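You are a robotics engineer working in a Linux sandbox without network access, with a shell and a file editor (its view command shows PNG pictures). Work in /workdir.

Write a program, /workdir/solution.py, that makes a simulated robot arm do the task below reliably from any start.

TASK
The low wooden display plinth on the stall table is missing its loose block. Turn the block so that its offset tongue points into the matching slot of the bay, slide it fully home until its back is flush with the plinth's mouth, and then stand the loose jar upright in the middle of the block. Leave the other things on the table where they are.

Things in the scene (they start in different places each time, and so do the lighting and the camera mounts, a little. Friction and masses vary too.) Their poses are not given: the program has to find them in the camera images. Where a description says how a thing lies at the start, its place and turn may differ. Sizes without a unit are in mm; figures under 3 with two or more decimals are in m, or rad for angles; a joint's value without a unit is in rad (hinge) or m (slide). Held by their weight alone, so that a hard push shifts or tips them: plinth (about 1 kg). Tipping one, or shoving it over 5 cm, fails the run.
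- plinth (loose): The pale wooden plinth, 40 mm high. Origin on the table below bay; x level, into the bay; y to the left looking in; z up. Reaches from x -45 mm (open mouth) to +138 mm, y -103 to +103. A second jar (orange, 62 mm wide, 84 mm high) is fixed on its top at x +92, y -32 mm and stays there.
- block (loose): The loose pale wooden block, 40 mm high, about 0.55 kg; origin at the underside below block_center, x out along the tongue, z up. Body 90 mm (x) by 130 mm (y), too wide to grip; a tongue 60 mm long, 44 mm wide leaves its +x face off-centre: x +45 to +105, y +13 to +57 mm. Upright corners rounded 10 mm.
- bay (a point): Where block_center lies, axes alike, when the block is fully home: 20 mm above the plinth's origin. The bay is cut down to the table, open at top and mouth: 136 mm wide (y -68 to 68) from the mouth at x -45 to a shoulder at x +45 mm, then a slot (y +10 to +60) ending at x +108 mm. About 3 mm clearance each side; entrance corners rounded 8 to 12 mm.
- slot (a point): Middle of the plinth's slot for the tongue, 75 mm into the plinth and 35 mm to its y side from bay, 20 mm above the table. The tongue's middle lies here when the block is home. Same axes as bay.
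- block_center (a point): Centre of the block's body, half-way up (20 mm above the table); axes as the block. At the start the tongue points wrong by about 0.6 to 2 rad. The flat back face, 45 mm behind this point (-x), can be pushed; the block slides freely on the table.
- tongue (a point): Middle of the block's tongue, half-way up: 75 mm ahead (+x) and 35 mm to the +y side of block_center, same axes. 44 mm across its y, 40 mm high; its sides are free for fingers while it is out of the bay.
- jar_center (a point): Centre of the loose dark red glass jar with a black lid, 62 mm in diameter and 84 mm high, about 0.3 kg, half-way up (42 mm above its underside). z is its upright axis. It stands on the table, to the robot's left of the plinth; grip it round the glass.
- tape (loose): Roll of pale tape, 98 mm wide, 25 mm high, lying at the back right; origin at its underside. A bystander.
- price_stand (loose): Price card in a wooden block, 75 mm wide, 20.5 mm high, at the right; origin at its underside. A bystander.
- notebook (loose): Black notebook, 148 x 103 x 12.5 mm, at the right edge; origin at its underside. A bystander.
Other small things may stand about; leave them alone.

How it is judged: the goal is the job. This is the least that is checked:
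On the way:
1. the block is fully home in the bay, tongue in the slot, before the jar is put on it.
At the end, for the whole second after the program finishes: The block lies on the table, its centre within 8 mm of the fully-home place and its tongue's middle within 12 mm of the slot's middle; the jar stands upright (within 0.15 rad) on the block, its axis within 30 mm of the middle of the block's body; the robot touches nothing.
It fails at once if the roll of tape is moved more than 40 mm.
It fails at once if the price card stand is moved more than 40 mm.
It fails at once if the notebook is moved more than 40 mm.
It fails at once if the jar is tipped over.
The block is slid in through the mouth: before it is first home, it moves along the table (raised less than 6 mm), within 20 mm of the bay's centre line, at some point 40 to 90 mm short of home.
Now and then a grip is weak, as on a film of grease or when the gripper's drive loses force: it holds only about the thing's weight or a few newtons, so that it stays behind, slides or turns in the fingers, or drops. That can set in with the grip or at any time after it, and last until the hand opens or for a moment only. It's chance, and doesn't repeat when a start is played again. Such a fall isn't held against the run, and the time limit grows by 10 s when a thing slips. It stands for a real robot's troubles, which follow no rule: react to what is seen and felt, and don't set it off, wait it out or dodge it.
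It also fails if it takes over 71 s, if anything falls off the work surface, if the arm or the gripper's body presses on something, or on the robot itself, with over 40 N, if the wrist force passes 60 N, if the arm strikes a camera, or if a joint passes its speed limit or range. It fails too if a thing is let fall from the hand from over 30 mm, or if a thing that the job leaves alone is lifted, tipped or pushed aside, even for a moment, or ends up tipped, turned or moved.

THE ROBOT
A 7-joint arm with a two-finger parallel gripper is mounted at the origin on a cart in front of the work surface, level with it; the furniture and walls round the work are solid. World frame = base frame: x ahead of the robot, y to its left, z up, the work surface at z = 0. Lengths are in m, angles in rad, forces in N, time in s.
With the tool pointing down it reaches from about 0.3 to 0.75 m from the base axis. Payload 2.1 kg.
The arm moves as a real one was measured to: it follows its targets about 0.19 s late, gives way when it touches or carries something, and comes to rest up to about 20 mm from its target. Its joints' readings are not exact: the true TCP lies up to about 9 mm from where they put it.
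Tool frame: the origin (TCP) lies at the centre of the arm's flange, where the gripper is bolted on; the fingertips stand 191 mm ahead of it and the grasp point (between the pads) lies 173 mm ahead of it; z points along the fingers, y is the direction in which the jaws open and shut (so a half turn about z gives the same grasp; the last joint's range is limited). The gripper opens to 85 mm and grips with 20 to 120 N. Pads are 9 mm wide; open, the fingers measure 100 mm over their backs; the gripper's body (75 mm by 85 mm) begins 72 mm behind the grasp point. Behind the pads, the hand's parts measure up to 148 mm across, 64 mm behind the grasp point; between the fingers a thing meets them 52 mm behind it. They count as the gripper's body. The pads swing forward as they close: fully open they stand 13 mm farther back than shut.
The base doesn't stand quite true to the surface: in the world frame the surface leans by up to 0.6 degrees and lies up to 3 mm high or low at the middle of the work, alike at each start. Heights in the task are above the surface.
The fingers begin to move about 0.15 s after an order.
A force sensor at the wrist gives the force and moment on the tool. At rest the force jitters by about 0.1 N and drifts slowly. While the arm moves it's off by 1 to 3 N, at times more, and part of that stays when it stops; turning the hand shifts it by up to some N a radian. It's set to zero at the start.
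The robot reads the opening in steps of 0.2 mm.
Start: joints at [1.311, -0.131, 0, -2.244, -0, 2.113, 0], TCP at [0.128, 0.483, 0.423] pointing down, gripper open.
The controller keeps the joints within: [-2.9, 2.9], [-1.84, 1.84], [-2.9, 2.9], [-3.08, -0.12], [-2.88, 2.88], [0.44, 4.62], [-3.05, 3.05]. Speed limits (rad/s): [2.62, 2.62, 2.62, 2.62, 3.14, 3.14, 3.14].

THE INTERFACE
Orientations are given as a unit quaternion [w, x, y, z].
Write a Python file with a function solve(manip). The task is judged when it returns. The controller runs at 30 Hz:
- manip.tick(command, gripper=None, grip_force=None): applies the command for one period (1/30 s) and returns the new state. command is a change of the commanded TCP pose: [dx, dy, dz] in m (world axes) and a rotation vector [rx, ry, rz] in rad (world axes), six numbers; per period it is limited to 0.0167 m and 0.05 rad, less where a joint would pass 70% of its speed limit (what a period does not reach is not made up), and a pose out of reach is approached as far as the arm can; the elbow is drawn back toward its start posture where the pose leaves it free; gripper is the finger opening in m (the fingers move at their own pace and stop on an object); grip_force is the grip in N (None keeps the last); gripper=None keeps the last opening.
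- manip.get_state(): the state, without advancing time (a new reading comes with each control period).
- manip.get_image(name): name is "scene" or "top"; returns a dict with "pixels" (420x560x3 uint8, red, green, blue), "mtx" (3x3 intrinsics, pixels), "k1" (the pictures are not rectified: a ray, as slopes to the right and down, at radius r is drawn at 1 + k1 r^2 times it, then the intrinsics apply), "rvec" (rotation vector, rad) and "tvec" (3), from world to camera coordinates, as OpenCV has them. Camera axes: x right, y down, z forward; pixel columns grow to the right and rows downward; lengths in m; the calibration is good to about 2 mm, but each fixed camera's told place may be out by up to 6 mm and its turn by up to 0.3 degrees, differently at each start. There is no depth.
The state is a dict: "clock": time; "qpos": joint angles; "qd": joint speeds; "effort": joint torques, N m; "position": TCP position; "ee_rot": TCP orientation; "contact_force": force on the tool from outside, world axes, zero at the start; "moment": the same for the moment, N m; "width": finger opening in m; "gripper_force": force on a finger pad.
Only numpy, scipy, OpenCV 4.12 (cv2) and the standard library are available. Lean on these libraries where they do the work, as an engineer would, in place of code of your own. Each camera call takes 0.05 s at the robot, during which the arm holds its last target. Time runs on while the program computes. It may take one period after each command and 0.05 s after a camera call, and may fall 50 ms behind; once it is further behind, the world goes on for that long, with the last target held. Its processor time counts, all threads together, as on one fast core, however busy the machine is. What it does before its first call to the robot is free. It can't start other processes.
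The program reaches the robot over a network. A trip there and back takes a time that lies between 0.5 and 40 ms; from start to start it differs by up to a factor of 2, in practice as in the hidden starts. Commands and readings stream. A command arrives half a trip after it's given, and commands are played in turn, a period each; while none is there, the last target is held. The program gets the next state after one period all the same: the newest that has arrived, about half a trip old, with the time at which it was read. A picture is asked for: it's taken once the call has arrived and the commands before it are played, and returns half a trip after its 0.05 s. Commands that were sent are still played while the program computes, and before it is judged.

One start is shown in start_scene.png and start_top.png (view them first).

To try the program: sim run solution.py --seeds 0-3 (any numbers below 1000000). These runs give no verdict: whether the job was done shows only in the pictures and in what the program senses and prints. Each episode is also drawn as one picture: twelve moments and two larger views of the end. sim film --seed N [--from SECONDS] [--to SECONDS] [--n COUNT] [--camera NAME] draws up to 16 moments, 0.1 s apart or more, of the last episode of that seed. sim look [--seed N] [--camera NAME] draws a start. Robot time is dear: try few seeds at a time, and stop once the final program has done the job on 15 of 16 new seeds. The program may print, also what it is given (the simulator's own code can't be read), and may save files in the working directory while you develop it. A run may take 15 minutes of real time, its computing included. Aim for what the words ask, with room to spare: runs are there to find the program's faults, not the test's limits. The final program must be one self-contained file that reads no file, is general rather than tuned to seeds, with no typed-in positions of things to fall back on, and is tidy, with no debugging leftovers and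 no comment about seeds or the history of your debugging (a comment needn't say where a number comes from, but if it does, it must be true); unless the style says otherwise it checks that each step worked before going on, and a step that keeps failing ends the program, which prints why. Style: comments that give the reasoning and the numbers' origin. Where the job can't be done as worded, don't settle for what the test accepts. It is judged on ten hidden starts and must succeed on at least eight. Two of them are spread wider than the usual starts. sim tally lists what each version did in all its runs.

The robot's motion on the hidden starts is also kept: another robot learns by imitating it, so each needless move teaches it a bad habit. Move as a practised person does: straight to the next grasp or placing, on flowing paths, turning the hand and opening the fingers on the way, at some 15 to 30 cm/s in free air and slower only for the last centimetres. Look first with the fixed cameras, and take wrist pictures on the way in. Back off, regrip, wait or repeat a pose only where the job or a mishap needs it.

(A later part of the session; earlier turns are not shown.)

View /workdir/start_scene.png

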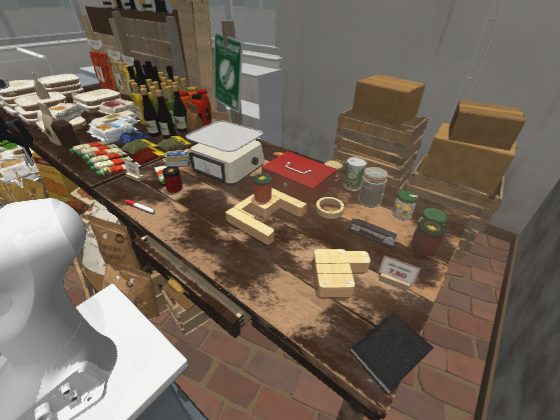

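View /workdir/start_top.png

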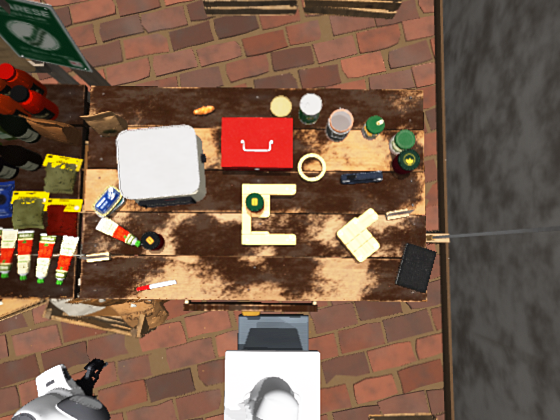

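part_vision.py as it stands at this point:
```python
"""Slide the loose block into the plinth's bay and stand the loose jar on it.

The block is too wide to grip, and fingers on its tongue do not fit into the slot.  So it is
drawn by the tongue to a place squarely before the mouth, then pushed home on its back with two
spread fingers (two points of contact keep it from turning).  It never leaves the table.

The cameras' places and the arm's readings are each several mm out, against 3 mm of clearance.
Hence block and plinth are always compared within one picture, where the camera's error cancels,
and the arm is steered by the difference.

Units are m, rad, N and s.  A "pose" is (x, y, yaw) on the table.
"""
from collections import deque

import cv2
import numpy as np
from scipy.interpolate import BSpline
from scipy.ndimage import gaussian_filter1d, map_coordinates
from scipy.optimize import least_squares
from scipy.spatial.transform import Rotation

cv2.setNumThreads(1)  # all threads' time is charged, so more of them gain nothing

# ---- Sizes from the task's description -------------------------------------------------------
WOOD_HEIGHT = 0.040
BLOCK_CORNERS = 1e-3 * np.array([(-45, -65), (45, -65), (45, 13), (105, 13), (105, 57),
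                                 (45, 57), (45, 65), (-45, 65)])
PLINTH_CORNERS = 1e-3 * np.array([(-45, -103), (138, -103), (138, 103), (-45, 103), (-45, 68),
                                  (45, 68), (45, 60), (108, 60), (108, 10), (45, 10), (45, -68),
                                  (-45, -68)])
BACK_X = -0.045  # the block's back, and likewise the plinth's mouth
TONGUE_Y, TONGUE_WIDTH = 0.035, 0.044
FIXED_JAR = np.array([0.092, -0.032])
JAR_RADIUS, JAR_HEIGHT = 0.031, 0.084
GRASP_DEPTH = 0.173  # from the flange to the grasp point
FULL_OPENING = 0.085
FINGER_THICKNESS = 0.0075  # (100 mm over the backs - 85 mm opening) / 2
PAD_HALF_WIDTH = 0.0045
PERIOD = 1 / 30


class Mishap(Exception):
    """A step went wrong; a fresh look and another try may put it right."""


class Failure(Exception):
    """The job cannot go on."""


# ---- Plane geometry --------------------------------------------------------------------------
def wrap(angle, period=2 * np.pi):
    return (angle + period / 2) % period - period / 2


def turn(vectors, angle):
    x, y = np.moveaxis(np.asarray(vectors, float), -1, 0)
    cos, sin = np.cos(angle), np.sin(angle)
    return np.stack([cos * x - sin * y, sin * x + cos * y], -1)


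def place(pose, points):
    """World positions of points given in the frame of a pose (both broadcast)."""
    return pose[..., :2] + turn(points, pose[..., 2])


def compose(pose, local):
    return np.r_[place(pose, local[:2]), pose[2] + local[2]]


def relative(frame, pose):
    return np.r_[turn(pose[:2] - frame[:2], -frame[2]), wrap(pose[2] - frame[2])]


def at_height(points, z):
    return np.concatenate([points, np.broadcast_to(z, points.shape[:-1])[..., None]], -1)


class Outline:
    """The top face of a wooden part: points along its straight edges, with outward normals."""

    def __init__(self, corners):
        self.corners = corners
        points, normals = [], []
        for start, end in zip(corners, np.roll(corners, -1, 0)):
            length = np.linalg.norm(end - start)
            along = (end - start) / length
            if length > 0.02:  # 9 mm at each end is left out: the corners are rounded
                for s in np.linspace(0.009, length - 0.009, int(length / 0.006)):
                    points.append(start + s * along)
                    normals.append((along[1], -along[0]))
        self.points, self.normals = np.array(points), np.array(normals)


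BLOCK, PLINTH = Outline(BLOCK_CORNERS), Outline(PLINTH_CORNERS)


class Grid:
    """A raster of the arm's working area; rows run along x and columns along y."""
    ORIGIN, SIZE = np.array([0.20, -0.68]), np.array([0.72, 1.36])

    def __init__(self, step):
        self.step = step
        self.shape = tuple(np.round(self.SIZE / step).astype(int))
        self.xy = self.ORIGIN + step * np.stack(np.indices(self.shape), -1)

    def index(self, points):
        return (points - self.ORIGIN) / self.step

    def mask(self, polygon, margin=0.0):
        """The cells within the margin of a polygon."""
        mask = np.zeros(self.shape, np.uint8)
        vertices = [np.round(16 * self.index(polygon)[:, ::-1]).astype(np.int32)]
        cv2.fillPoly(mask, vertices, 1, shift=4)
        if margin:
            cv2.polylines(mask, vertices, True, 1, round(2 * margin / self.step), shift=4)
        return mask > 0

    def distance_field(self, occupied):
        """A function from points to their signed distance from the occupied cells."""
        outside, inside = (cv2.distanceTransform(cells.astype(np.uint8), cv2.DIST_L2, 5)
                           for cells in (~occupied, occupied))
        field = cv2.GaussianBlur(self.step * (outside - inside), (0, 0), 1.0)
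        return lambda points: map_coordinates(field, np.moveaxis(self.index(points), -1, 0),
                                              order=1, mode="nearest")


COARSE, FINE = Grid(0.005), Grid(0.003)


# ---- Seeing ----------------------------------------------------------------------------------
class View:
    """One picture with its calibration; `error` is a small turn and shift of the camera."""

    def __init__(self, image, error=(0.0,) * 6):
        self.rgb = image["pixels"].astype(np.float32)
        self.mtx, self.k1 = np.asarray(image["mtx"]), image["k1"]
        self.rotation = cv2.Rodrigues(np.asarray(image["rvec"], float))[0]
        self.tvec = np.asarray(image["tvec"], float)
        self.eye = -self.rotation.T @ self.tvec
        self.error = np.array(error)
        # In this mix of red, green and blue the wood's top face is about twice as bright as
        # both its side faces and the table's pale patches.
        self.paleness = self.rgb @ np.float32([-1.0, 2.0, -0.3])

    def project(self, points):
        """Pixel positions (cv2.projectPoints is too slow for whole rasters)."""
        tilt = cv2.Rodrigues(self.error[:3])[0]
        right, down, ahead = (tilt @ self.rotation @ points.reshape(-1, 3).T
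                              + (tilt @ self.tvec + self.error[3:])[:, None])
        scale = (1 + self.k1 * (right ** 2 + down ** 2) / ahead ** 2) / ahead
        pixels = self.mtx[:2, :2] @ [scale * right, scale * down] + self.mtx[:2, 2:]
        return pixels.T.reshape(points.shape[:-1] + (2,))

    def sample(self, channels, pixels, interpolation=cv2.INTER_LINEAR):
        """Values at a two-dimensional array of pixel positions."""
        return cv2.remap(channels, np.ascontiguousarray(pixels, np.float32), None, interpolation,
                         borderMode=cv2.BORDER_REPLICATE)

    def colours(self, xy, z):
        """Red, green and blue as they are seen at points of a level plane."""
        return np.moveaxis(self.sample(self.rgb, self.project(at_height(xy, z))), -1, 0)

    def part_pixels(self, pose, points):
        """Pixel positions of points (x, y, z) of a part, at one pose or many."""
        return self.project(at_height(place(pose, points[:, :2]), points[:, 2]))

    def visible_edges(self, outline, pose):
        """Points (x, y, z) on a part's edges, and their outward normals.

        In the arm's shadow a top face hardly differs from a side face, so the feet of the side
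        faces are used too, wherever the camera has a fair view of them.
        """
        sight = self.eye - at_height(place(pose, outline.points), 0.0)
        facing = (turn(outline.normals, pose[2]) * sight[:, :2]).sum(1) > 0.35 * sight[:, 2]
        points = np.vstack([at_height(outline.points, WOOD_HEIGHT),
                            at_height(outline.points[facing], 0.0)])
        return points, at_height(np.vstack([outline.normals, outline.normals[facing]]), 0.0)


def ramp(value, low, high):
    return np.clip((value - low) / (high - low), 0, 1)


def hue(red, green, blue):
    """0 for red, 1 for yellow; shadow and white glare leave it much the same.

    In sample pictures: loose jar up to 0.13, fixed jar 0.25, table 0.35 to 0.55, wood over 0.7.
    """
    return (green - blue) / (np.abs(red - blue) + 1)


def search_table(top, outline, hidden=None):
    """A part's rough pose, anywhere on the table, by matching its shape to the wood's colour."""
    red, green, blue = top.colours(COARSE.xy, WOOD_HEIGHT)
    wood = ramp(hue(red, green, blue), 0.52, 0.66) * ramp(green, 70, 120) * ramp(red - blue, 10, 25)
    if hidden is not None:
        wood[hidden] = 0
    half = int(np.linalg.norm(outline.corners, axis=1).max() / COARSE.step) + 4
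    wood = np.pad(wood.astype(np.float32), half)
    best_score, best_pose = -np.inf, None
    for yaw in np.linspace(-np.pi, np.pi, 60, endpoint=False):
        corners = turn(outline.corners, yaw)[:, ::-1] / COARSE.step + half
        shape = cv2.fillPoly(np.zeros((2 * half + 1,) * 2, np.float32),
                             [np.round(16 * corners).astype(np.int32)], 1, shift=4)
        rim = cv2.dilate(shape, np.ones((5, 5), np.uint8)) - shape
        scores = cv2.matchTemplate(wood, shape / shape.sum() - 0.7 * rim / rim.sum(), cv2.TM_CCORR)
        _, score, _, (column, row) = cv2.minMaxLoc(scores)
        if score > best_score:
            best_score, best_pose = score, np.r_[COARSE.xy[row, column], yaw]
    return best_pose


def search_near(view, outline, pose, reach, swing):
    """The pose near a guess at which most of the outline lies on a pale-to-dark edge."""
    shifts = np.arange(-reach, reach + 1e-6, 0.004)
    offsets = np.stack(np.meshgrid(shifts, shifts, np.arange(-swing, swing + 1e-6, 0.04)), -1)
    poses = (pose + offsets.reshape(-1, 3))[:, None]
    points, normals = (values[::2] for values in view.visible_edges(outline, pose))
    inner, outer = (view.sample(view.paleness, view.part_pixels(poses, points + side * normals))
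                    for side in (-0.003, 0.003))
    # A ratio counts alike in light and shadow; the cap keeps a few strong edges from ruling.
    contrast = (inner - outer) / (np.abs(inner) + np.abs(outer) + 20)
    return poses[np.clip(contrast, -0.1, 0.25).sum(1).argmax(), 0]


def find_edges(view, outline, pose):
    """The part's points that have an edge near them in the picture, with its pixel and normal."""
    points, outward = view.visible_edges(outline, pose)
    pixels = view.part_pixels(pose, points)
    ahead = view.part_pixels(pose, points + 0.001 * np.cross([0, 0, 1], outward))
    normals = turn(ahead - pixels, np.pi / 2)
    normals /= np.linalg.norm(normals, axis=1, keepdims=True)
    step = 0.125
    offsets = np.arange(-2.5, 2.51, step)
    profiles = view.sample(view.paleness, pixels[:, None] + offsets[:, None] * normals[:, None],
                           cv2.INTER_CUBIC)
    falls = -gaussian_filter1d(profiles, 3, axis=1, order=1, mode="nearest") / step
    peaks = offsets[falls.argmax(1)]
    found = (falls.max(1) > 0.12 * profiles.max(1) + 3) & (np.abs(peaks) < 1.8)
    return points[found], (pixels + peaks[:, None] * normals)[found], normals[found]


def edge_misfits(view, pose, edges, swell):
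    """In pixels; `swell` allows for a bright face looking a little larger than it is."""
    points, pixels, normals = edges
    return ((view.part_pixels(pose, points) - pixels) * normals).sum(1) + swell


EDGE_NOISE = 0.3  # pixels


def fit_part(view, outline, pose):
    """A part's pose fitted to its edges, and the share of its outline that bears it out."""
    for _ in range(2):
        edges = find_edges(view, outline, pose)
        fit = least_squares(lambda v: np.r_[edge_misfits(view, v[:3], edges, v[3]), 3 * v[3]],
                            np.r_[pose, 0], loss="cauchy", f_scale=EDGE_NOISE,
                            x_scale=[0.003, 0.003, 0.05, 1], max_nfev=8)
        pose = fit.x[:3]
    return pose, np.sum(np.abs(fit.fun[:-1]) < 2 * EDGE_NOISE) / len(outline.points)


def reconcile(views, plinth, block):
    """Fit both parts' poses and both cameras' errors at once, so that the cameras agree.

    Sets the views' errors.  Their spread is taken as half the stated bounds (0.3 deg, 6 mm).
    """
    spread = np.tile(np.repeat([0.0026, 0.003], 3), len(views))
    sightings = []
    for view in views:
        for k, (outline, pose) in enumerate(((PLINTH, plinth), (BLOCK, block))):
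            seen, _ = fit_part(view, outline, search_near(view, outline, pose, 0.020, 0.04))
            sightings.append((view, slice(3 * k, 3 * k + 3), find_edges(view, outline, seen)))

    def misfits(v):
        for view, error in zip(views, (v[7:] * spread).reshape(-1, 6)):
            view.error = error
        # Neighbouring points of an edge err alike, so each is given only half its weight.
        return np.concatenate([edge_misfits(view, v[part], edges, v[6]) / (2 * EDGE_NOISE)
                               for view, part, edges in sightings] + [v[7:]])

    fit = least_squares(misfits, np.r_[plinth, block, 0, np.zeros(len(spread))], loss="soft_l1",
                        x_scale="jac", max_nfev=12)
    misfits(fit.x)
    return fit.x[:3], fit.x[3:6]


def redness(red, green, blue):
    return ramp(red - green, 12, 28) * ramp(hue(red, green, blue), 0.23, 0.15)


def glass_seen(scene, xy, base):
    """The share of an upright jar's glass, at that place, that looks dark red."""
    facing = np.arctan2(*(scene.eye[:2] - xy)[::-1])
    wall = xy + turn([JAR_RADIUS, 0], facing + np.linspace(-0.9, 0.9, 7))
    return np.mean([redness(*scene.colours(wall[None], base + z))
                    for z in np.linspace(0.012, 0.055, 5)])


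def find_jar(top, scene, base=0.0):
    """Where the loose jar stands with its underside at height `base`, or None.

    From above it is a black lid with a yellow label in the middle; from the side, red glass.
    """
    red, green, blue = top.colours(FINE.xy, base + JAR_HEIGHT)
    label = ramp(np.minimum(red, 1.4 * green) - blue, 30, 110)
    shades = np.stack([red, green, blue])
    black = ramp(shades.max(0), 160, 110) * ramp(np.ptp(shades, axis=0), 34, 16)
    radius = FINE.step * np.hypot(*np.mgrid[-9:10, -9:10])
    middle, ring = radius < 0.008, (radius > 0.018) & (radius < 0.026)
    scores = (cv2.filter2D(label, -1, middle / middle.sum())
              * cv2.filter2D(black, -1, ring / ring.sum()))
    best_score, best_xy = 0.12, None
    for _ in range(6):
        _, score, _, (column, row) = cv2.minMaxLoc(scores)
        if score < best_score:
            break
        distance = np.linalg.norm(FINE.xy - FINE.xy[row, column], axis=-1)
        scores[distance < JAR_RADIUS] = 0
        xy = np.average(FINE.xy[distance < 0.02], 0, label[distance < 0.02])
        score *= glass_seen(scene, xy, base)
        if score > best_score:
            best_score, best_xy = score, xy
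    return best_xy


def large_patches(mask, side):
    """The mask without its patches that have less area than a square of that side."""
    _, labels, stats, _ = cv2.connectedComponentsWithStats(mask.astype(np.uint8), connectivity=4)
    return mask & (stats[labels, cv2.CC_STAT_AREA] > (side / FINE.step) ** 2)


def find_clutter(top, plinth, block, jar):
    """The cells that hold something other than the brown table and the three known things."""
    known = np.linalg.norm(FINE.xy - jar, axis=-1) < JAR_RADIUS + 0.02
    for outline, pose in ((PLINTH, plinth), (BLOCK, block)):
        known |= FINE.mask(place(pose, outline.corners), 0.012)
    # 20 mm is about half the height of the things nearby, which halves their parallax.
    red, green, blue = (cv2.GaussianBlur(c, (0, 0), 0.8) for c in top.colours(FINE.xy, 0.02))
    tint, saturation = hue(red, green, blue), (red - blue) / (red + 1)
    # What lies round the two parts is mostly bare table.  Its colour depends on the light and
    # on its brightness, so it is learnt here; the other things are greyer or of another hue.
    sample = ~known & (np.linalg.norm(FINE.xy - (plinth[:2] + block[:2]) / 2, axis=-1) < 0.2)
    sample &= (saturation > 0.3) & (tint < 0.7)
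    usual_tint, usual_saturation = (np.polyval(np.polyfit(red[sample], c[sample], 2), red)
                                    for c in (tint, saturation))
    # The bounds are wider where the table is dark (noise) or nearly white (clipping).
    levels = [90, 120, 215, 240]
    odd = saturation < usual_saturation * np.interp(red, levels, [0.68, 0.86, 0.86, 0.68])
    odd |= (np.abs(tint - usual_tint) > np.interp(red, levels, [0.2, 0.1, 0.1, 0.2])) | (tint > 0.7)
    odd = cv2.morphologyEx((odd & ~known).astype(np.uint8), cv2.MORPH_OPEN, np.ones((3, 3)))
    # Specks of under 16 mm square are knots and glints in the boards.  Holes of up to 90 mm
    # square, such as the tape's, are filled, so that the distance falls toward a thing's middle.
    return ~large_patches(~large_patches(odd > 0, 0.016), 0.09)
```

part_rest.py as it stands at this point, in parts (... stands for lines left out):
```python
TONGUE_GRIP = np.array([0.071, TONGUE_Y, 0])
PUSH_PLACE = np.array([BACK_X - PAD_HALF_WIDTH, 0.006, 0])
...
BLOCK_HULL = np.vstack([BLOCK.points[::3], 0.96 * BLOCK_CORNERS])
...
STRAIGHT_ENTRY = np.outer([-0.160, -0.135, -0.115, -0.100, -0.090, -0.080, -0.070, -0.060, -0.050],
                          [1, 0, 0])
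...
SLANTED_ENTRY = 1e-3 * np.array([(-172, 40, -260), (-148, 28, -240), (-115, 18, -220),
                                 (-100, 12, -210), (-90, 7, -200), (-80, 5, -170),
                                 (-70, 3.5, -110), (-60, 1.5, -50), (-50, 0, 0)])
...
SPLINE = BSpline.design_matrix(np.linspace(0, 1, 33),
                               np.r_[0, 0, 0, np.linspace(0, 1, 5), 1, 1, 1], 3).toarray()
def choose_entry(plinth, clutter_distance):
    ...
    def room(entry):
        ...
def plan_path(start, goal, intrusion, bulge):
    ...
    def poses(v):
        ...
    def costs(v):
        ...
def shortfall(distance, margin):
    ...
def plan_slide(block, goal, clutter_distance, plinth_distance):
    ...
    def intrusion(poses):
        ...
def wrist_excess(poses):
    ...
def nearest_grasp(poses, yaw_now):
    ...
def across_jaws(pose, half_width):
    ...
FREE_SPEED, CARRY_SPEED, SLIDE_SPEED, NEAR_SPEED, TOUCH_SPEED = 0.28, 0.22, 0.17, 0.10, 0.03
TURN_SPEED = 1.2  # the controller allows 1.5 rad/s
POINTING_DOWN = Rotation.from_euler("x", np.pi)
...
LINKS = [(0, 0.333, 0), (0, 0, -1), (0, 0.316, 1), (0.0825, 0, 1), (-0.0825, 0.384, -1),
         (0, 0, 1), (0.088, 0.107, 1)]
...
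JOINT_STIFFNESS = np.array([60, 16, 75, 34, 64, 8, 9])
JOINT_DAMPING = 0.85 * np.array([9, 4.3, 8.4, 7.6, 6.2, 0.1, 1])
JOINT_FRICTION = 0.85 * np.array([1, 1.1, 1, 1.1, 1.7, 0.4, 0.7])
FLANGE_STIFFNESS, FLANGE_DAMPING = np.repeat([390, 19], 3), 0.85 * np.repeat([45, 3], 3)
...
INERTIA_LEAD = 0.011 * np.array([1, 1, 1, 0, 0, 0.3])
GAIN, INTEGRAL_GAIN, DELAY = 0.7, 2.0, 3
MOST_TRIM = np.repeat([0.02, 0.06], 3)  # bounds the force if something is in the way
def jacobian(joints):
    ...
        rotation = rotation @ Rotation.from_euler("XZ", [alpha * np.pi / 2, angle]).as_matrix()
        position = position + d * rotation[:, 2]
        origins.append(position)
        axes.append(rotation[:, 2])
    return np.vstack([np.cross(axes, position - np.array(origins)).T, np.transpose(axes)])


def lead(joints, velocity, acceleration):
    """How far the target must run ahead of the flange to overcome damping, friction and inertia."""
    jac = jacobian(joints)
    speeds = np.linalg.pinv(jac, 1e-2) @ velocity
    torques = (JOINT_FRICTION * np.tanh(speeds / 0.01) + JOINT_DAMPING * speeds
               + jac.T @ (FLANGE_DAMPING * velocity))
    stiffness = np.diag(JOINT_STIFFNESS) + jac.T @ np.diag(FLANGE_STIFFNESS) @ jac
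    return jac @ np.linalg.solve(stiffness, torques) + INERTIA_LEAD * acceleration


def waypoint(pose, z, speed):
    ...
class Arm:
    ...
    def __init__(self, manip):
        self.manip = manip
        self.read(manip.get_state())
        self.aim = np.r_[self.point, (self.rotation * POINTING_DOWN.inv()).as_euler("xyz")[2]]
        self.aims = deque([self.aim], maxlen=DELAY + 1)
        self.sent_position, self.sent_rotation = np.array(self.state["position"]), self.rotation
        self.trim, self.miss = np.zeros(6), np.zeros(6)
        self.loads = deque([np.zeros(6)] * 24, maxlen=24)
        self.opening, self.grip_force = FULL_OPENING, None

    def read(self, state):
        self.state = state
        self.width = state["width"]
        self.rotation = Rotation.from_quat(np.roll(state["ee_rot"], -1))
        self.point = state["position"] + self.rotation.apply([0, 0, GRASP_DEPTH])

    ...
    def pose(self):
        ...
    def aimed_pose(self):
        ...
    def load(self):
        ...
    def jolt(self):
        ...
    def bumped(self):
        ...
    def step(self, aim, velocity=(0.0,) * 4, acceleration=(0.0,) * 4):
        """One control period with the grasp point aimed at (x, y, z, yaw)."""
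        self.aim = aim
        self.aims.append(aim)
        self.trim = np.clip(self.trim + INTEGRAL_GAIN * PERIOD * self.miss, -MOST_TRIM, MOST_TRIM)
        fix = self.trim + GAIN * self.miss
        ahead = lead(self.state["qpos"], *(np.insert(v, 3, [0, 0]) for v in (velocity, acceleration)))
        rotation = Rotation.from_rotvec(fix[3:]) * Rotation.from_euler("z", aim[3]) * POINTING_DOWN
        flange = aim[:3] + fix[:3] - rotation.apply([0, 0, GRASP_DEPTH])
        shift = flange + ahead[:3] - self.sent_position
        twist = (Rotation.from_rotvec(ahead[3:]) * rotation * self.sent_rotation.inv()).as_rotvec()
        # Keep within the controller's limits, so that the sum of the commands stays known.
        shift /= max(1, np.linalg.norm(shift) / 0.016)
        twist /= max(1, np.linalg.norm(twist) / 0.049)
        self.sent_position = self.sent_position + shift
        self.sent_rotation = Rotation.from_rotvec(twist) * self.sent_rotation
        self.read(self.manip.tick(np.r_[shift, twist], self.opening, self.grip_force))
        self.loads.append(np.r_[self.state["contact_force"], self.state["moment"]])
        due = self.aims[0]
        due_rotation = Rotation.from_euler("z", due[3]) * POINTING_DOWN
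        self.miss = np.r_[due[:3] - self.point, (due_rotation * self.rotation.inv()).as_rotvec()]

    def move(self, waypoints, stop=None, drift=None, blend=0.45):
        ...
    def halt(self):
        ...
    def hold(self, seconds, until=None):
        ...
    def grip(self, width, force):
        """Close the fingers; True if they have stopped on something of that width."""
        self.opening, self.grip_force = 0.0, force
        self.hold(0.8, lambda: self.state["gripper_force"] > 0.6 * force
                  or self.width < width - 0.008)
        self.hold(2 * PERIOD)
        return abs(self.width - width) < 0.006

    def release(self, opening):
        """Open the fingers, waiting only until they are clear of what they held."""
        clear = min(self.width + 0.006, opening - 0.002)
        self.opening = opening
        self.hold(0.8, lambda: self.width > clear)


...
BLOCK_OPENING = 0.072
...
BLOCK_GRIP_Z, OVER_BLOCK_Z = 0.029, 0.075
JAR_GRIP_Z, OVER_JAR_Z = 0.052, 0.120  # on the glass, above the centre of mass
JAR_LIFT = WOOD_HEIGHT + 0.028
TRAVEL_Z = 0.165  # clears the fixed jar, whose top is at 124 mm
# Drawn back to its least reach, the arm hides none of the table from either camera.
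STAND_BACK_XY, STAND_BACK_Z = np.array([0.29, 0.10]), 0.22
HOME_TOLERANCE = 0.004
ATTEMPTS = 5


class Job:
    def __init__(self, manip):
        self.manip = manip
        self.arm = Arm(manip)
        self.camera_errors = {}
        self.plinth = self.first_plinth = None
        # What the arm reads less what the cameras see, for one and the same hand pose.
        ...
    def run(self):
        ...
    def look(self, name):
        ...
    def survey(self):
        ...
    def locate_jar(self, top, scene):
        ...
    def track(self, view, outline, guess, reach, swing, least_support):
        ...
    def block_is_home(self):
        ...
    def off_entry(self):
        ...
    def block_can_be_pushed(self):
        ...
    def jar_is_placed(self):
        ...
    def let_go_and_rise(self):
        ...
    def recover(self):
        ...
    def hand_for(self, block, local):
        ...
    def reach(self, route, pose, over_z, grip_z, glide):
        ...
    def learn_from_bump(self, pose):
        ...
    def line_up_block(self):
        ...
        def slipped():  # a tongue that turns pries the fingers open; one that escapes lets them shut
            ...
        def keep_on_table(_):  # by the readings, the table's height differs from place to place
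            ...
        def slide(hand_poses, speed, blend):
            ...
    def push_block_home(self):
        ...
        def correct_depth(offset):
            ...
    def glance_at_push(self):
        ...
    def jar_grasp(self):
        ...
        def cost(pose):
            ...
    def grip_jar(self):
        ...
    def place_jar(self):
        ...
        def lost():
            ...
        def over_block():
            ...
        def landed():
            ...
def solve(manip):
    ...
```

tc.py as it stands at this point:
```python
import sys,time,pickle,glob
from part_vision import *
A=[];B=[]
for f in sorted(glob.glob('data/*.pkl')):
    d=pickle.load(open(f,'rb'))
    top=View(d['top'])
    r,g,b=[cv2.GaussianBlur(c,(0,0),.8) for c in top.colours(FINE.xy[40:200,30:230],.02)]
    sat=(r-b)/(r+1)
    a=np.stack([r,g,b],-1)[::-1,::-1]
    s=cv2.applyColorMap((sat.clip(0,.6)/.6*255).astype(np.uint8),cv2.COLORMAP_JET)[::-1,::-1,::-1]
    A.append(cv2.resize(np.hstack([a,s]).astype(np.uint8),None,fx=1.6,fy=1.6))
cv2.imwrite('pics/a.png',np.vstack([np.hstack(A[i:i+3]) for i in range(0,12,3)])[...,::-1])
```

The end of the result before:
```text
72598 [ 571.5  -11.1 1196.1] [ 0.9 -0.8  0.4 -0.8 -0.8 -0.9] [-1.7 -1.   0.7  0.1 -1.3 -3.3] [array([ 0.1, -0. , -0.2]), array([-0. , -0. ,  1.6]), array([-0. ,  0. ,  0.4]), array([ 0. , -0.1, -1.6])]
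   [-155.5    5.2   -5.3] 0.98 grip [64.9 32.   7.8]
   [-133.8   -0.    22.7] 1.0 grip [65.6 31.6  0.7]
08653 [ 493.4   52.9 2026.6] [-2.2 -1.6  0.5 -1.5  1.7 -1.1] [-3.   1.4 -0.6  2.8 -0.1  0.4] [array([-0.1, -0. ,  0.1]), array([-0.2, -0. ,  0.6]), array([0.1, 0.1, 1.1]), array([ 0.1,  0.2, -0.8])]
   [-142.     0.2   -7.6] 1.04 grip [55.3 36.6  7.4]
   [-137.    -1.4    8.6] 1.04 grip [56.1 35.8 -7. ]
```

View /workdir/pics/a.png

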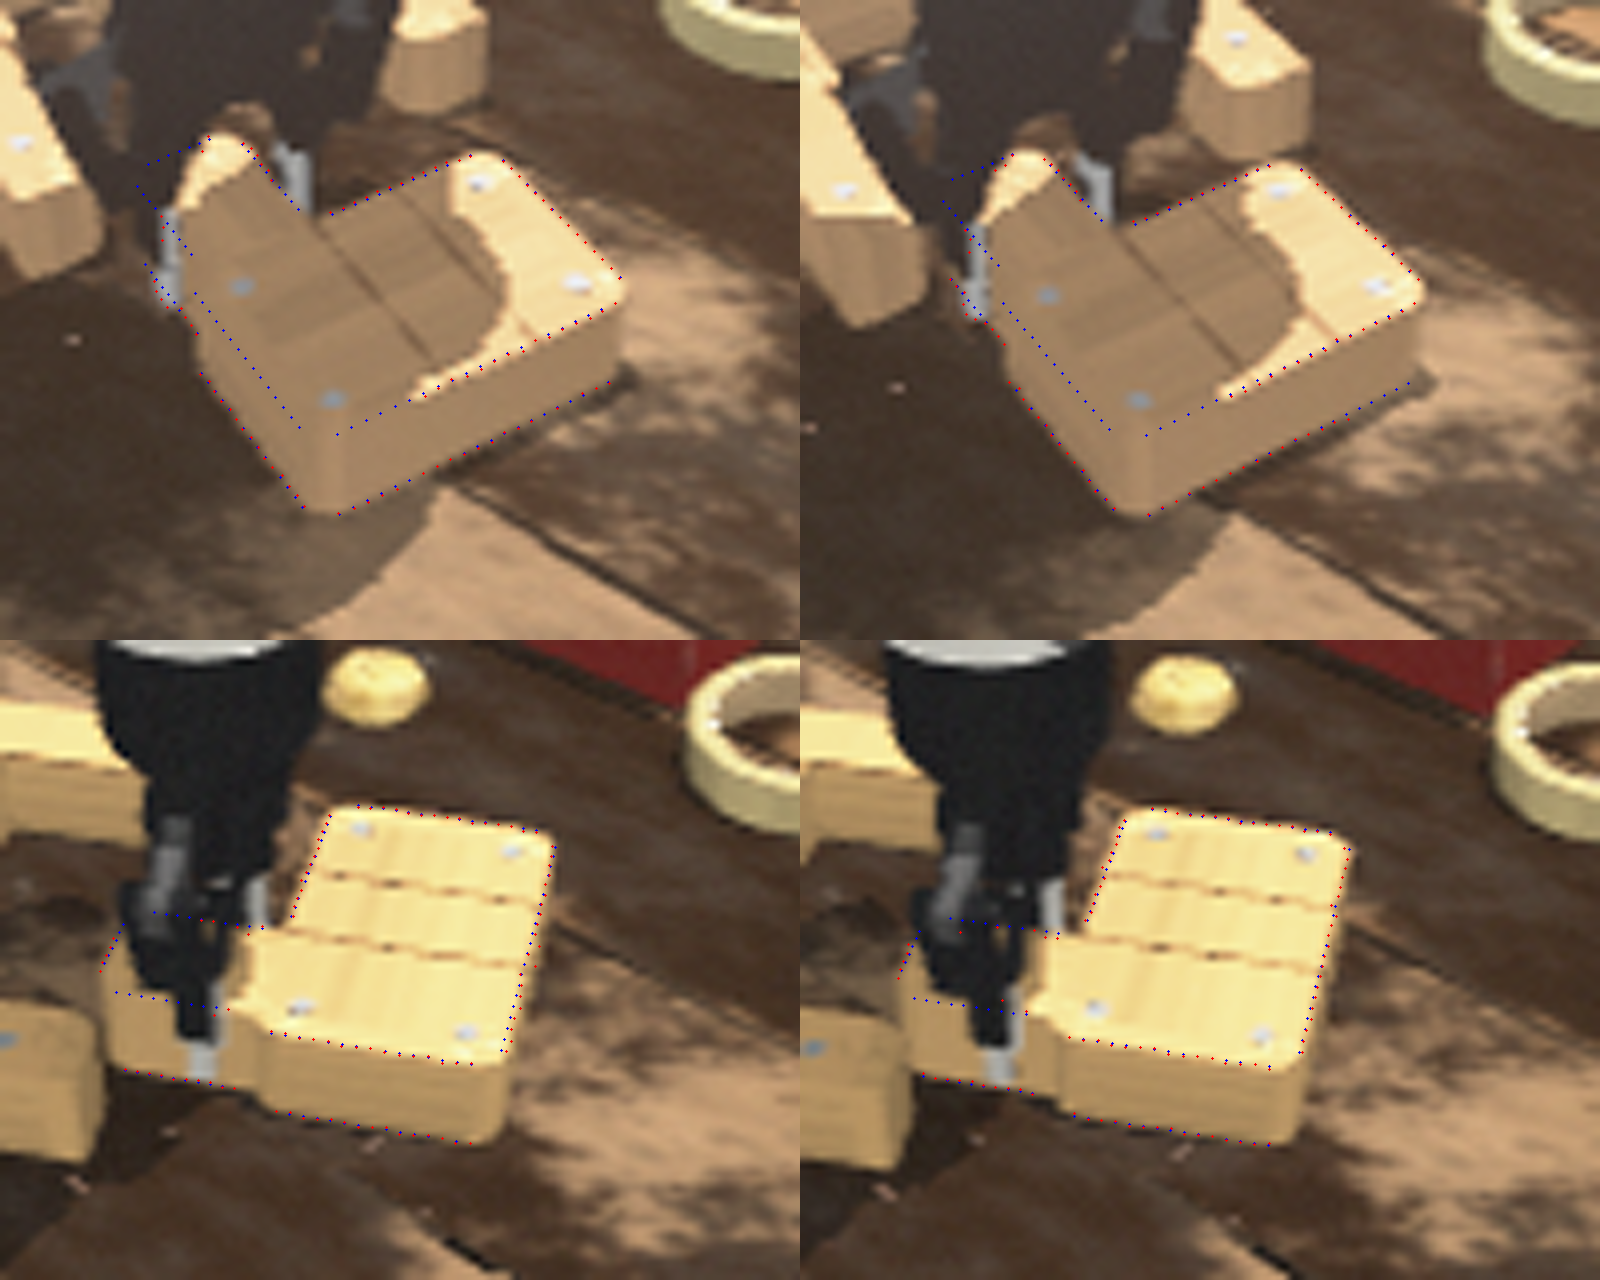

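```bash
cd /workdir; python3 - <<'E'
s=open('part_vision.py').read()
s=s.replace('''class Failure(''','''class Slip(Mishap):
    """A thing got away from the fingers, and will be found near the hand."""


class Failure(''')
s=s.replace('''def find_jar(top, scene, base=0.0):
    """Where the loose jar stands with its underside at height `base`, or None.

    From above it is a black lid with a yellow label in the middle; from the side, red glass.
    """
    red, green, blue = top.colours(''','''def find_jar(view, scene, base):
    """Where the loose jar stands with its underside at height `base`, or None.

    Its black lid with a yellow label in the middle is sought in `view`, its red glass in `scene`.
    """
    red, green, blue = view.colours(''')
open('part_vision.py','w').write(s)

s=open('part_rest.py').read()
s=s.replace('''def lead(joints, velocity, acceleration):
    """How far the target must run ahead of the flange to overcome damping, friction and inertia."""''','''def lead(joints, velocity, acceleration, weight):
    """How far the target must run ahead of the flange against damping, friction, inertia, load."""''')
s=s.replace("+ jac.T @ (FLANGE_DAMPING * velocity))","+ jac.T @ (FLANGE_DAMPING * velocity) + weight * jac[2])")
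s=s.replace('''        ahead = lead(self.state["qpos"], *(np.insert(v, 3, [0, 0]) for v in (velocity, acceleration)))
''','''        ahead = lead(self.state["qpos"], np.insert(velocity, 3, [0, 0]),
                     np.insert(acceleration, 3, [0, 0]), self.weight_held)
''')
s=s.replace("self.opening, self.grip_force = FULL_OPENING, None","self.opening, self.grip_force, self.weight_held = FULL_OPENING, None, 0.0")
s=s.replace('''self.width = state["width"]''','''self.width, self.pad_force = state["width"], state["gripper_force"]''')
s=s.replace('''True if they have stopped on something of that width."""''','''True if they are squeezing something of about that width."""''')
s=s.replace('''        self.hold(0.8, lambda: self.state["gripper_force"] > 0.6 * force
                  or self.width < width - 0.008)
        self.hold(2 * PERIOD)
        return abs(self.width - width) < 0.006
''','''        self.hold(0.7, lambda: self.pad_force > force / 2 or self.width < width - 0.010)
        self.hold(2 * PERIOD)
        # Soft pads, and a round thing taken off centre, make the reading smaller.
        return -0.010 < self.width - width < 0.005 and self.pad_force > force / 2
''')
s=s.replace("        self.opening = opening\n","        self.opening, self.weight_held = opening, 0.0\n")
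s=s[:s.index("class Job:")]+'''class Push:
    """Follows a push by the force on the pads, which is far cleaner than the wrist sensor's.

    It rises from nothing to about 0.8 N as the block starts to slide, and to twice that or more
    when the plinth has to move as well.  Impacts add spikes of a single period.
    """

    def __init__(self, arm, contact, home, direction):
        self.arm, self.contact, self.home, self.direction = arm, contact, home, direction
        self.error = None  # how much later than expected the pads met the block
        self.forces = []
        self.resisted_since = None

    def past(self, pose):
        return (self.arm.point[:2] - pose[:2]) @ self.direction

    def drift(self, offset):
        """Shifts the rest of the push by the error."""
        return 4 * (np.r_[(self.error or 0) * self.direction, 0] - offset)

    def stopped(self):
        """True once the block is felt to be home."""
        arm = self.arm
        if arm.bumped():
            raise Mishap("the push met too much resistance")
        if self.error is None:
            if arm.pad_force > 0.1 and arm.point[2] < WOOD_HEIGHT:
                self.error = self.past(self.contact)
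            return False
        self.forces.append(arm.pad_force)
        to_go = self.error - self.past(self.home)
        if len(self.forces) < 8 or np.median(self.forces[-3:]) < 1.6 * np.median(self.forces):
            self.resisted_since = None
        elif to_go < 0.006:
            return True
        elif self.resisted_since is None:
            self.resisted_since = to_go
        elif self.resisted_since - to_go > 0.020:  # a corner that only guides is passed by then
            raise Mishap("the block has caught on the plinth")
        return False


class Job:
    def __init__(self, manip):
        self.manip = manip
        self.arm = Arm(manip)
        self.camera_errors = {}
        self.plinth = self.first_plinth = None
        # What the arm reads less what the cameras see, for one and the same hand pose.
        self.hand_eye = np.zeros(3)

    def run(self):
        self.survey()
        trouble = None
        for _ in range(ATTEMPTS):
            try:
                if trouble:
                    self.recover(trouble)
                if not self.block_is_home():
                    if not self.block_can_be_pushed():
                        self.line_up_block()
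                    self.push_block_home()
                if not self.jar_is_placed():
                    self.grip_jar()
                    self.place_jar()
                return
            except Mishap as mishap:
                print(f"{self.arm.state['clock']:.1f} s: {mishap}")
                trouble = mishap
        self.let_go_and_rise(TRAVEL_Z)
        raise Failure(f"no success in {ATTEMPTS} attempts; last, {trouble}")

    # -- Looking --
    def look(self, name):
        return View(self.manip.get_image(name), self.camera_errors.get(name, np.zeros(6)))

    def survey(self):
        """Find everything, with the arm out of the cameras' way."""
        top, scene = self.look("top"), self.look("scene")
        if self.plinth is None:
            plinth = search_table(top, PLINTH)
        else:  # with the block in it, its shape alone no longer tells which way it faces
            plinth = search_near(top, PLINTH, self.plinth, 0.036, 0.2)
        block = search_table(top, BLOCK, COARSE.mask(place(plinth, PLINTH_CORNERS), 0.003))
        self.plinth, self.block = reconcile((top, scene), plinth, block)
        self.camera_errors = {"top": top.error, "scene": scene.error}
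        for outline, pose in ((PLINTH, self.plinth), (BLOCK, self.block)):
            if fit_part(top, outline, pose)[1] < 0.3:
                raise Failure(f"the {outline.name} cannot be found")
        if not (self.locate_jar(top, scene) or self.locate_jar(scene, scene)):
            raise Failure("no upright jar is to be seen")
        self.plinth_distance = FINE.distance_field(FINE.mask(place(self.plinth, PLINTH_CORNERS)))
        if self.first_plinth is None:
            self.first_plinth = self.plinth
            self.clutter_distance = FINE.distance_field(
                find_clutter(top, self.plinth, self.block, self.jar))
        self.entry = choose_entry(self.plinth, self.clutter_distance)

    def wood_distance(self, xy):
        """The signed distance of a point from the plinth or the block, whichever is nearer."""
        return -max(cv2.pointPolygonTest(place(pose, outline.corners).astype(np.float32), xy, True)
                    for outline, pose in ((PLINTH, self.plinth), (BLOCK, self.block)))

    def locate_jar(self, view, scene):
        """It stands on the table, or after a mishap perhaps on the plinth or the block."""
        for base in (0.0, WOOD_HEIGHT):
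            xy = find_jar(view, scene, base)
            if xy is not None and (base > 0) == (self.wood_distance(xy) < 0.01):
                self.jar, self.jar_base = xy, base
                return True
        return False

    def track(self, view, outline, guess, reach, swing, least_support):
        pose, support = fit_part(view, outline, search_near(view, outline, guess, reach, swing))
        if support < least_support:
            raise Mishap(f"the {outline.name} is not seen where it should be")
        return pose

    def block_is_home(self):
        x, y, yaw = relative(self.plinth, self.block)
        return abs(x) < HOME_TOLERANCE and abs(y) < 0.006 and abs(yaw) < 0.08

    def off_entry(self):
        """How far the block is aside of its way in, and turned from it."""
        x, *rest = relative(self.plinth, self.block)
        return np.abs(rest - np.array([np.interp(x, self.entry[:, 0], self.entry[:, k])
                                       for k in (1, 2)]))

    def block_can_be_pushed(self):
        """Once the tongue is too far in to be gripped, the bay's walls have to do the guiding."""
        x = relative(self.plinth, self.block)[0]
        bounds = (0.004, 0.05) if x < -0.11 else (0.015, 0.3)
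        return self.entry[0, 0] < x < 0.01 and np.all(self.off_entry() < bounds)

    def jar_is_placed(self):
        return self.jar_base > 0 and np.linalg.norm(self.jar - self.block[:2]) < 0.02

    # -- After a mishap --
    def let_go_and_rise(self, z):
        arm = self.arm
        arm.halt()
        arm.release(max(arm.opening, min(arm.width + 0.024, FULL_OPENING)))
        arm.move([waypoint(arm.aimed_pose, max(arm.aim[2], z), CARRY_SPEED)])

    def recover(self, mishap):
        """Look for a slipped thing from where the hand is; else stand back and find everything."""
        if isinstance(mishap, Slip) and self.block_is_home():
            self.let_go_and_rise(TRAVEL_Z)
            scene = self.look("scene")
            if self.locate_jar(scene, scene):
                return
        elif isinstance(mishap, Slip):
            self.let_go_and_rise(0.10)
            scene = self.look("scene")
            self.block = self.track(scene, BLOCK, self.block, 0.036, 0.4, 0.65)
            return
        self.let_go_and_rise(TRAVEL_Z)
        aside = np.r_[STAND_BACK_XY, np.clip(self.arm.aim[3], -2, 2.5)]
        self.arm.move([waypoint(aside, STAND_BACK_Z, FREE_SPEED)])
        self.survey()
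        if np.linalg.norm(self.plinth[:2] - self.first_plinth[:2]) > 0.035:
            raise Failure("the plinth has been shoved too far to risk another try")

    # -- Reaching --
    def hand_for(self, block, local):
        """The arm's pose for a hand pose in the block's frame, its yaw near the present one."""
        pose = compose(block, local) + self.hand_eye
        pose[2] = self.arm.aim[3] + wrap(pose[2] - self.arm.aim[3], np.pi)
        return pose

    def way_to(self, start, pose, over_z, glide):
        """Waypoints to above the pose: high and turning at first, then gliding down."""
        distance = np.linalg.norm(pose[:2] - start[:2])
        route = [waypoint(pose, over_z, FREE_SPEED)]
        if distance > glide + 0.01:
            near = np.r_[pose[:2] + glide / distance * (start - pose)[:2], pose[2]]
            route.insert(0, waypoint(near, TRAVEL_Z, FREE_SPEED))
        return route

    def reach(self, route, pose, z):
        """Follow the route, then come straight down on the pose."""
        arm = self.arm
        if arm.move(route + [waypoint(pose, z + 0.04, 0.16), waypoint(pose, z, NEAR_SPEED)],
                    arm.bumped):
            return
        # If one finger came down on the thing, the thing lies further to that finger's side.
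        force, moment = np.split(arm.jolt, 2)
        if force[2] > 5 and np.linalg.norm(arm.point[:2] - pose[:2]) < 0.01:
            moment = moment - np.cross([0, 0, -GRASP_DEPTH], force)
            jaw = turn([0, 1], pose[2])
            self.hand_eye[:2] += 0.009 * jaw * np.sign(jaw @ [-moment[1], moment[0]])
        raise Mishap("the hand met something on its way to a grasp")

    # -- The block --
    def line_up_block(self):
        """Grip the tongue, slide and turn the block to before the mouth, and let it go there."""
        arm = self.arm
        line_up, let_go = (compose(self.plinth, pose) for pose in self.entry[:2])
        poses = plan_slide(self.block, line_up, self.clutter_distance, self.plinth_distance)
        hand = nearest_grasp(np.array([compose(pose, TONGUE_GRIP) for pose in poses]), arm.aim[3])
        # Where something lies beside the tongue, the room is shared between it and the tongue.
        sides = across_jaws(hand[0], TONGUE_WIDTH / 2)
        room = min(self.clutter_distance(sides).min(), self.plinth_distance(sides).min())
        arm.opening = np.clip(TONGUE_WIDTH + room - FINGER_THICKNESS, 0.060, BLOCK_OPENING)
        hand += self.hand_eye
        self.reach(self.way_to(arm.aimed_pose, hand[0], 0.10, glide=0.10), hand[0], BLOCK_GRIP_Z)
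        unloaded = arm.load[2]
        if not arm.grip(TONGUE_WIDTH, 70):
            raise Slip("the fingers have no firm hold of the tongue")
        held = arm.width

        def slipped():  # a tongue that turns pries the fingers open; one that escapes lets them shut
            return abs(arm.width - held) > 0.004

        def keep_on_table(_):  # by the readings, the table's height differs from place to place
            return np.array([0, 0, 0.001 * (arm.load[2] - unloaded)])

        def slide(hand_poses, speed, blend):
            """Moves the hand, and the block's expected pose with it."""
            in_hand = relative(arm.pose, self.block)
            arrived = arm.move([waypoint(pose, arm.aim[2], speed) for pose in hand_poses],
                               lambda: slipped() or arm.bumped(), keep_on_table, blend)
            self.block = compose(arm.pose, in_hand)
            if slipped():
                raise Slip("the tongue slipped in the fingers")
            if not arrived:
                raise Mishap("the block met something")

        slide(hand[1:], SLIDE_SPEED, 0.45)
        self.block = self.track(self.look("scene"), BLOCK, self.block, 0.028, 0.12, 0.5)
        for _ in range(3):
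            goal = compose(let_go, relative(self.block, arm.pose))
            goal[2] = arm.aim[3] + wrap(goal[2] - arm.aim[3])
            slide([goal], 0.07, 0.3)
            self.block = self.track(self.look("scene"), BLOCK, self.block, 0.012, 0.08, 0.5)
            if np.all(self.off_entry() < (0.0025, 0.035)):
                break
        else:
            raise Slip("the block does not follow the hand into line")
        # The fingers centre the tongue, so whatever the readings say otherwise is their error.
        aside = relative(self.block, arm.pose - self.hand_eye)[1] - TONGUE_Y
        self.hand_eye[:2] += turn([0, aside], self.block[2])
        arm.release(BLOCK_OPENING)

    def push_block_home(self):
        """Step over to the block's back and push until the block is felt to meet the shoulder."""
        arm = self.arm
        arm.opening = BLOCK_OPENING
        contact = self.hand_for(self.block, PUSH_PLACE)
        behind = self.hand_for(self.block, PUSH_PLACE - (0.018, 0, 0))
        over = max(arm.aim[2], OVER_BLOCK_Z)
        route = [waypoint(arm.aimed_pose, over, 0.2), waypoint(behind, over, FREE_SPEED),
                 waypoint(behind, BLOCK_GRIP_Z + 0.03, 0.16), waypoint(behind, BLOCK_GRIP_Z, 0.12),
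                 waypoint(contact, BLOCK_GRIP_Z, 0.07)]
        depth = relative(self.plinth, self.block)[0]
        # The path runs 6 mm past home, so that the touch and not the path ends the push.
        for pose in np.vstack([self.entry, (-0.010, 0, 0), (0.006, 0, 0)]):
            if pose[0] > depth + 0.003:
                route.append(waypoint(self.hand_for(compose(self.plinth, pose), PUSH_PLACE),
                                      BLOCK_GRIP_Z, TOUCH_SPEED if pose[0] > 0 else 0.09))
        direction = turn([1, 0], self.plinth[2])
        push = Push(arm, contact, self.hand_for(self.plinth, PUSH_PLACE), direction)
        arm.move(route, push.stopped, push.drift, blend=0.4)
        if push.error is None:
            raise Mishap("the push did not meet the block")
        self.hand_eye[:2] += push.error * direction
        self.block = self.plinth

    # -- The jar --
    def jar_grasp(self):
        """The hand's pose round the jar: least turning, with room for the fingers and knuckles."""
        fixed_jar = place(self.plinth, FIXED_JAR)

        def cost(pose):
            fingers, knuckles = across_jaws(pose, 0.050), across_jaws(pose, 0.074)
            gaps = np.r_[self.plinth_distance(fingers), self.clutter_distance(fingers),
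                         self.clutter_distance(knuckles),
                         np.linalg.norm(knuckles - fixed_jar, axis=1) - JAR_RADIUS - 0.015]
            return (shortfall(gaps, 0.02).sum() + wrist_excess(pose)
                    + 0.01 * abs(pose[2] - self.arm.aim[3]))

        return min((np.r_[self.jar, self.arm.aim[3] + swing] for swing in np.linspace(-3, 3, 41)),
                   key=cost)

    def grip_jar(self):
        arm = self.arm
        start, route = arm.aimed_pose, []
        just_pushed = arm.aim[2] < OVER_BLOCK_Z
        if just_pushed:  # leave the block's back without rubbing up it
            ahead = np.r_[turn([1, 0], self.plinth[2]), 0]
            route = [waypoint(start - 0.010 * ahead, BLOCK_GRIP_Z + 0.005, NEAR_SPEED),
                     waypoint(start - 0.010 * ahead, OVER_BLOCK_Z, CARRY_SPEED),
                     waypoint(start + 0.04 * ahead, TRAVEL_Z, FREE_SPEED)]
        arm.opening = FULL_OPENING
        grasp = self.jar_grasp() + self.hand_eye
        from_fixed_jar = np.linalg.norm(self.jar - place(self.plinth, FIXED_JAR))
        route += self.way_to(start, grasp, self.jar_base + OVER_JAR_Z,
                             glide=np.clip(from_fixed_jar - 0.11, 0, 0.08))
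        self.reach(route, grasp, self.jar_base + JAR_GRIP_Z)
        if just_pushed and self.jar_base == 0:  # only now does the top camera see the bay again
            top = self.look("top")
            self.plinth = self.track(top, PLINTH, self.plinth, 0.016, 0.04, 0.3)
            self.block = self.track(top, BLOCK, self.plinth, 0.012, 0.04, 0.3)
            if not self.block_is_home():
                raise Mishap("the block is not fully home")
        if not arm.grip(2 * JAR_RADIUS, 60):
            raise Slip("the fingers have no firm hold of the jar")

    def place_jar(self):
        """Carry the jar low, round the fixed one, and stand it in the middle of the block."""
        arm = self.arm
        start = arm.aimed_pose
        goal = nearest_grasp(self.block[None] + self.hand_eye, start[2])[0]
        fixed_jar = place(self.plinth, FIXED_JAR) + self.hand_eye[:2]
        # 97 mm is as close as the jars' axes end up, and leaves 25 mm beside a finger.
        poses, _ = plan_path(
            start, goal, lambda p: shortfall(np.linalg.norm(p[:, :2] - fixed_jar, axis=1), 0.097),
            turn([0, 0.1], self.plinth[2]))
        arm.weight_held = JAR_WEIGHT
        if not self.carry_jar(poses, WOOD_HEIGHT):
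            reached = np.linalg.norm(poses[:, :2] - arm.point[:2], axis=1).argmin()
            self.carry_jar(poses[reached::-1], self.jar_base)
            raise Slip("the jar met something on the way, and was taken back")
        arm.release(FULL_OPENING)
        arm.move([waypoint(arm.aimed_pose, TRAVEL_Z, 0.2)])
        if glass_seen(self.look("scene"), self.block[:2], WOOD_HEIGHT) < 0.4:
            raise Slip("the jar is not seen standing on the block")

    def carry_jar(self, poses, base):
        """Lift, follow the poses, and lower until the surface at `base` takes the weight."""
        arm = self.arm
        held = arm.width

        def lost():
            return abs(arm.width - held) > 0.005

        def over_goal():
            return np.linalg.norm(arm.point[:2] - poses[-1, :2]) < 0.010

        def stop():
            return lost() or arm.bumped() or (over_goal() and arm.jolt[2] > JAR_WEIGHT + 1.5)

        carry_z, set_z = JAR_GRIP_Z + JAR_LIFT, JAR_GRIP_Z + base
        arm.move([waypoint(poses[0], carry_z, 0.16)]
                 + [waypoint(pose, carry_z, CARRY_SPEED) for pose in poses[1:]]
                 + [waypoint(poses[-1], set_z + 0.010, NEAR_SPEED),
                    waypoint(poses[-1], set_z - 0.018, TOUCH_SPEED)], stop)
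        if lost():
            raise Slip("the jar slipped from the fingers")
        return over_goal()


def solve(manip):
    try:
        Job(manip).run()
        print("Done: the block is home and the jar stands on it.")
    except Failure as failure:
        print(f"Stopped: {failure}.")
'''
open('part_rest.py','w').write(s)
s=open('part_vision.py').read()
s=s.replace("def __init__(self, corners):\n        self.corners = corners","def __init__(self, name, corners):\n        self.name, self.corners = name, corners").replace("Outline(BLOCK_CORNERS), Outline(PLINTH_CORNERS)",'Outline("block", BLOCK_CORNERS), Outline("plinth", PLINTH_CORNERS)')
s=s.replace("JAR_RADIUS, JAR_HEIGHT = 0.031, 0.084","JAR_RADIUS, JAR_HEIGHT, JAR_WEIGHT = 0.031, 0.084, 3.0")
open('part_vision.py','w').write(s)
s=open('wrap.py').read()
s=s.replace("    class M:","""    _g=Arm.grip
    def grip(self,w,f):
        k=len(L);r=_g(self,w,f);first=[l for l in L[k:] if l['gripper_force']>.1]
        if first: print('  grip first %.1f side %.1f final %.1f F %.0f Fz max %.0f'%(first[0]['width']*1e3,(first[0]['contact_force']-L[k]['contact_force'])[:2]@turn([0,1],self.aim[3]),self.width*1e3,self.pad_force,max(l['contact_force'][2] for l in L[k:])),'yaw %.2f'%self.aim[3])
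        return r
    Arm.grip=grip
    _p=Job.push_block_home
    def push(self):
        _p(self);print('  pushed',[round(l['gripper_force'],1) for l in L[-10:]],'he',(self.hand_eye*1e3).round(1))
    Job.push_block_home=push
    class M:""")
open('wrap.py','w').write(s)
E
cat part_vision.py part_rest.py wrap.py > dev.py
cat > tj.py <<'E'
import pickle,glob
exec(open('dev.py').read())
for f in sorted(glob.glob('data/*.pkl')):
    d=pickle.load(open(f,'rb'));top,scene=View(d['top']),View(d['scene'])
    p=search_table(top,PLINTH); b=search_table(top,BLOCK,COARSE.mask(place(p,PLINTH.corners),0.003));p,b=reconcile((top,scene),p,b)
    j=find_jar(top,scene,0);k=find_jar(scene,scene,0);print(None if k is None else ((k-j)*1e3).round(1),find_jar(scene,scene,.04),find_jar(top,scene,.04))
E
python3 tj.py; sim run dev.py --seeds 1-4
```

```text
[-1.4  0.4] [0.43090348 0.36038637] [0.46475381 0.4181589 ]
[-1.3  0.5] [ 0.74572585 -0.4472583 ] [0.58258789 0.34005194]
[-1.1 -3.1] [ 0.74804348 -0.45041716] [0.45636474 0.38608827]
[-0.1 -1. ] [0.47688583 0.32246393] [0.51104354 0.37785122]
[-1.  0.] [0.50604123 0.27128816] [0.54171755 0.3220522 ]
[-1.3 -1.3] [ 0.74473619 -0.44956191] [0.53552044 0.37084805]
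[-0.4 -1.9] [0.42181085 0.37451774] [0.45133713 0.42921522]
[-1.3 -1.4] [0.40330364 0.38714125] [0.43692275 0.44763082]
[-1.6 -2.4] [ 0.75328118 -0.45200252] [0.47668402 0.38816992]
[-0.9 -1.3] [0.49053815 0.20492613] [0.52616383 0.25288482]
[ 234.1 -814. ] [ 0.74237785 -0.44874891] [0.56510628 0.3557352 ]
[-1.3 -2.1] [ 0.74154919 -0.44973639] [0.48017521 0.34232237]
seed 1: ran (21.86 s, 0.17 s of it while the program computed)
  peaks (forces smoothed over 0.04 s; joint_speed as a share of its limit): {'wrist_N': 8.08, 'joint_speed': 0.4}
  printed:
      survey [0.493 0.053 2.027] [-0.1996 -0.0084 -2.9394] [0.585 0.35 ] 0.0 slant [-0.16  0.   -0.  ]
      grip first 49.8 side -5.3 final 42.0 F 71 Fz max 7 yaw -0.91
      7.97 B [-141.9   -0.2   -2.4] sup 1.03 he [0. 0. 0.]
      8.57 B [-137.1   -1.3    8.9] sup 1.08 he [0. 0. 0.]
      pushed [1.0, 1.0, 1.0, 1.0, 1.0, 1.0, 1.0, 1.0, 1.9, 1.9] he [  4.5 -11.3   0. ]
      15.32 P [ 1.8  0.5 -2.1] sup 0.92 he [  4.5 -11.3   0. ]
      15.32 B [ -1.1   1.6 -17.3] sup 0.90 he [  4.5 -11.3   0. ]
      grip first 77.9 side -2.1 final 59.0 F 69 Fz max 1 yaw 2.62
    Done: the block is home and the jar stands on it.
      end glass 0.97 t 20.4
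    log 08653
seed 2: ran (20.62 s, 0.17 s of it while the program computed)
  peaks (forces smoothed over 0.04 s; joint_speed as a share of its limit): {'wrist_N': 10.21, 'joint_speed': 0.5}
  printed:
      survey [0.545 0.12  1.778] [-0.2547  0.1625  2.4002] [0.512 0.389] 0.0 slant [-0.16  0.   -0.  ]
      grip first 54.8 side -2.2 final 42.0 F 71 Fz max 1 yaw 1.04
      7.42 B [-153.8    4.6  -53.1] sup 1.02 he [0. 0. 0.]
      8.13 B [-133.8   -1.8    1.2] sup 1.01 he [0. 0. 0.]
      pushed [0.6, 0.6, 0.6, 0.6, 0.6, 0.6, 0.6, 0.6, 2.2, 1.8] he [  4.8 -10.3   0. ]
      14.78 P [1.9 0.  0.8] sup 0.85 he [  4.8 -10.3   0. ]
      14.78 B [ -1.2   0.3 -16. ] sup 0.84 he [  4.8 -10.3   0. ]
      grip first 58.4 side -1.1 final 57.8 F 68 Fz max 6 yaw -1.37
    Done: the block is home and the jar stands on it.
      end glass 0.93 t 19.2
    log 10413
seed 3: ran (22.07 s, 0.08 s of it while the program computed)
  peaks (forces smoothed over 0.04 s; joint_speed as a share of its limit): {'wrist_N': 9.99, 'joint_speed': 0.38}
  printed:
      survey [0.46  0.024 1.566] [-0.3473 -0.0415 -1.2388] [0.455 0.398] 0.0 slant [-0.16  0.   -0.  ]
      grip first 54.8 side -2.6 final 42.1 F 71 Fz max 2 yaw 0.33
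      6.96 B [-157.7    4.1   29.3] sup 1.10 he [0. 0. 0.]
      7.74 B [-135.     2.8    1.3] sup 1.10 he [0. 0. 0.]
      8.22 B [-135.1    2.7    2.2] sup 1.10 he [0. 0. 0.]
      8.71 B [-135.3    2.1    2.8] sup 1.11 he [0. 0. 0.]
      pushed [0.7, 0.7, 0.7, 0.7, 0.7, 0.7, 0.7, 0.6, 3.1, 1.7] he [ 4.  -9.9  0. ]
      15.78 P [ 1.1 -0.1 -0.5] sup 0.85 he [ 4.  -9.9  0. ]
      15.78 B [ -1.3   1.4 -18.6] sup 0.78 he [ 4.  -9.9  0. ]
      grip first 77.8 side 1.0 final 58.9 F 69 Fz max 1 yaw 0.96
    Done: the block is home and the jar stands on it.
      end glass 0.92 t 20.6
    log 10859
seed 4: ran (21.83 s, 0.18 s of it while the program computed)
  peaks (forces smoothed over 0.04 s; joint_speed as a share of its limit): {'wrist_N': 8.71, 'joint_speed': 0.33}
  printed:
      survey [0.467 0.068 1.3  ] [-0.3348 -0.2002 -1.6223] [0.536 0.382] 0.0 slant [-0.16  0.   -0.  ]
      grip first 54.8 side -0.1 final 42.1 F 71 Fz max 1 yaw -0.32
      8.12 B [-153.3    8.7   21.9] sup 0.93 he [0. 0. 0.]
      8.91 B [-135.6    1.8    4.3] sup 0.85 he [0. 0. 0.]
      pushed [0.7, 0.7, 0.7, 0.7, 0.7, 0.7, 0.8, 0.8, 2.3, 1.8] he [ 7.  -6.9  0. ]
      15.69 P [ 1.5 -0.1 -4.4] sup 0.89 he [ 7.  -6.9  0. ]
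      15.69 B [ -1.1  -0.8 -17. ] sup 0.75 he [ 7.  -6.9  0. ]
      grip first 63.0 side 0.8 final 59.9 F 68 Fz max 9 yaw 1.30
    Done: the block is home and the jar stands on it.
      end glass 0.78 t 20.4
    log 64707
seed 1 drawn, picture: /workdir/pics/film_22_1.png
seed 2 drawn, picture: /workdir/pics/film_22_2.png
seed 3 drawn, picture: /workdir/pics/film_22_3.png
seed 4 drawn, picture: /workdir/pics/film_22_4.png
4 run
```

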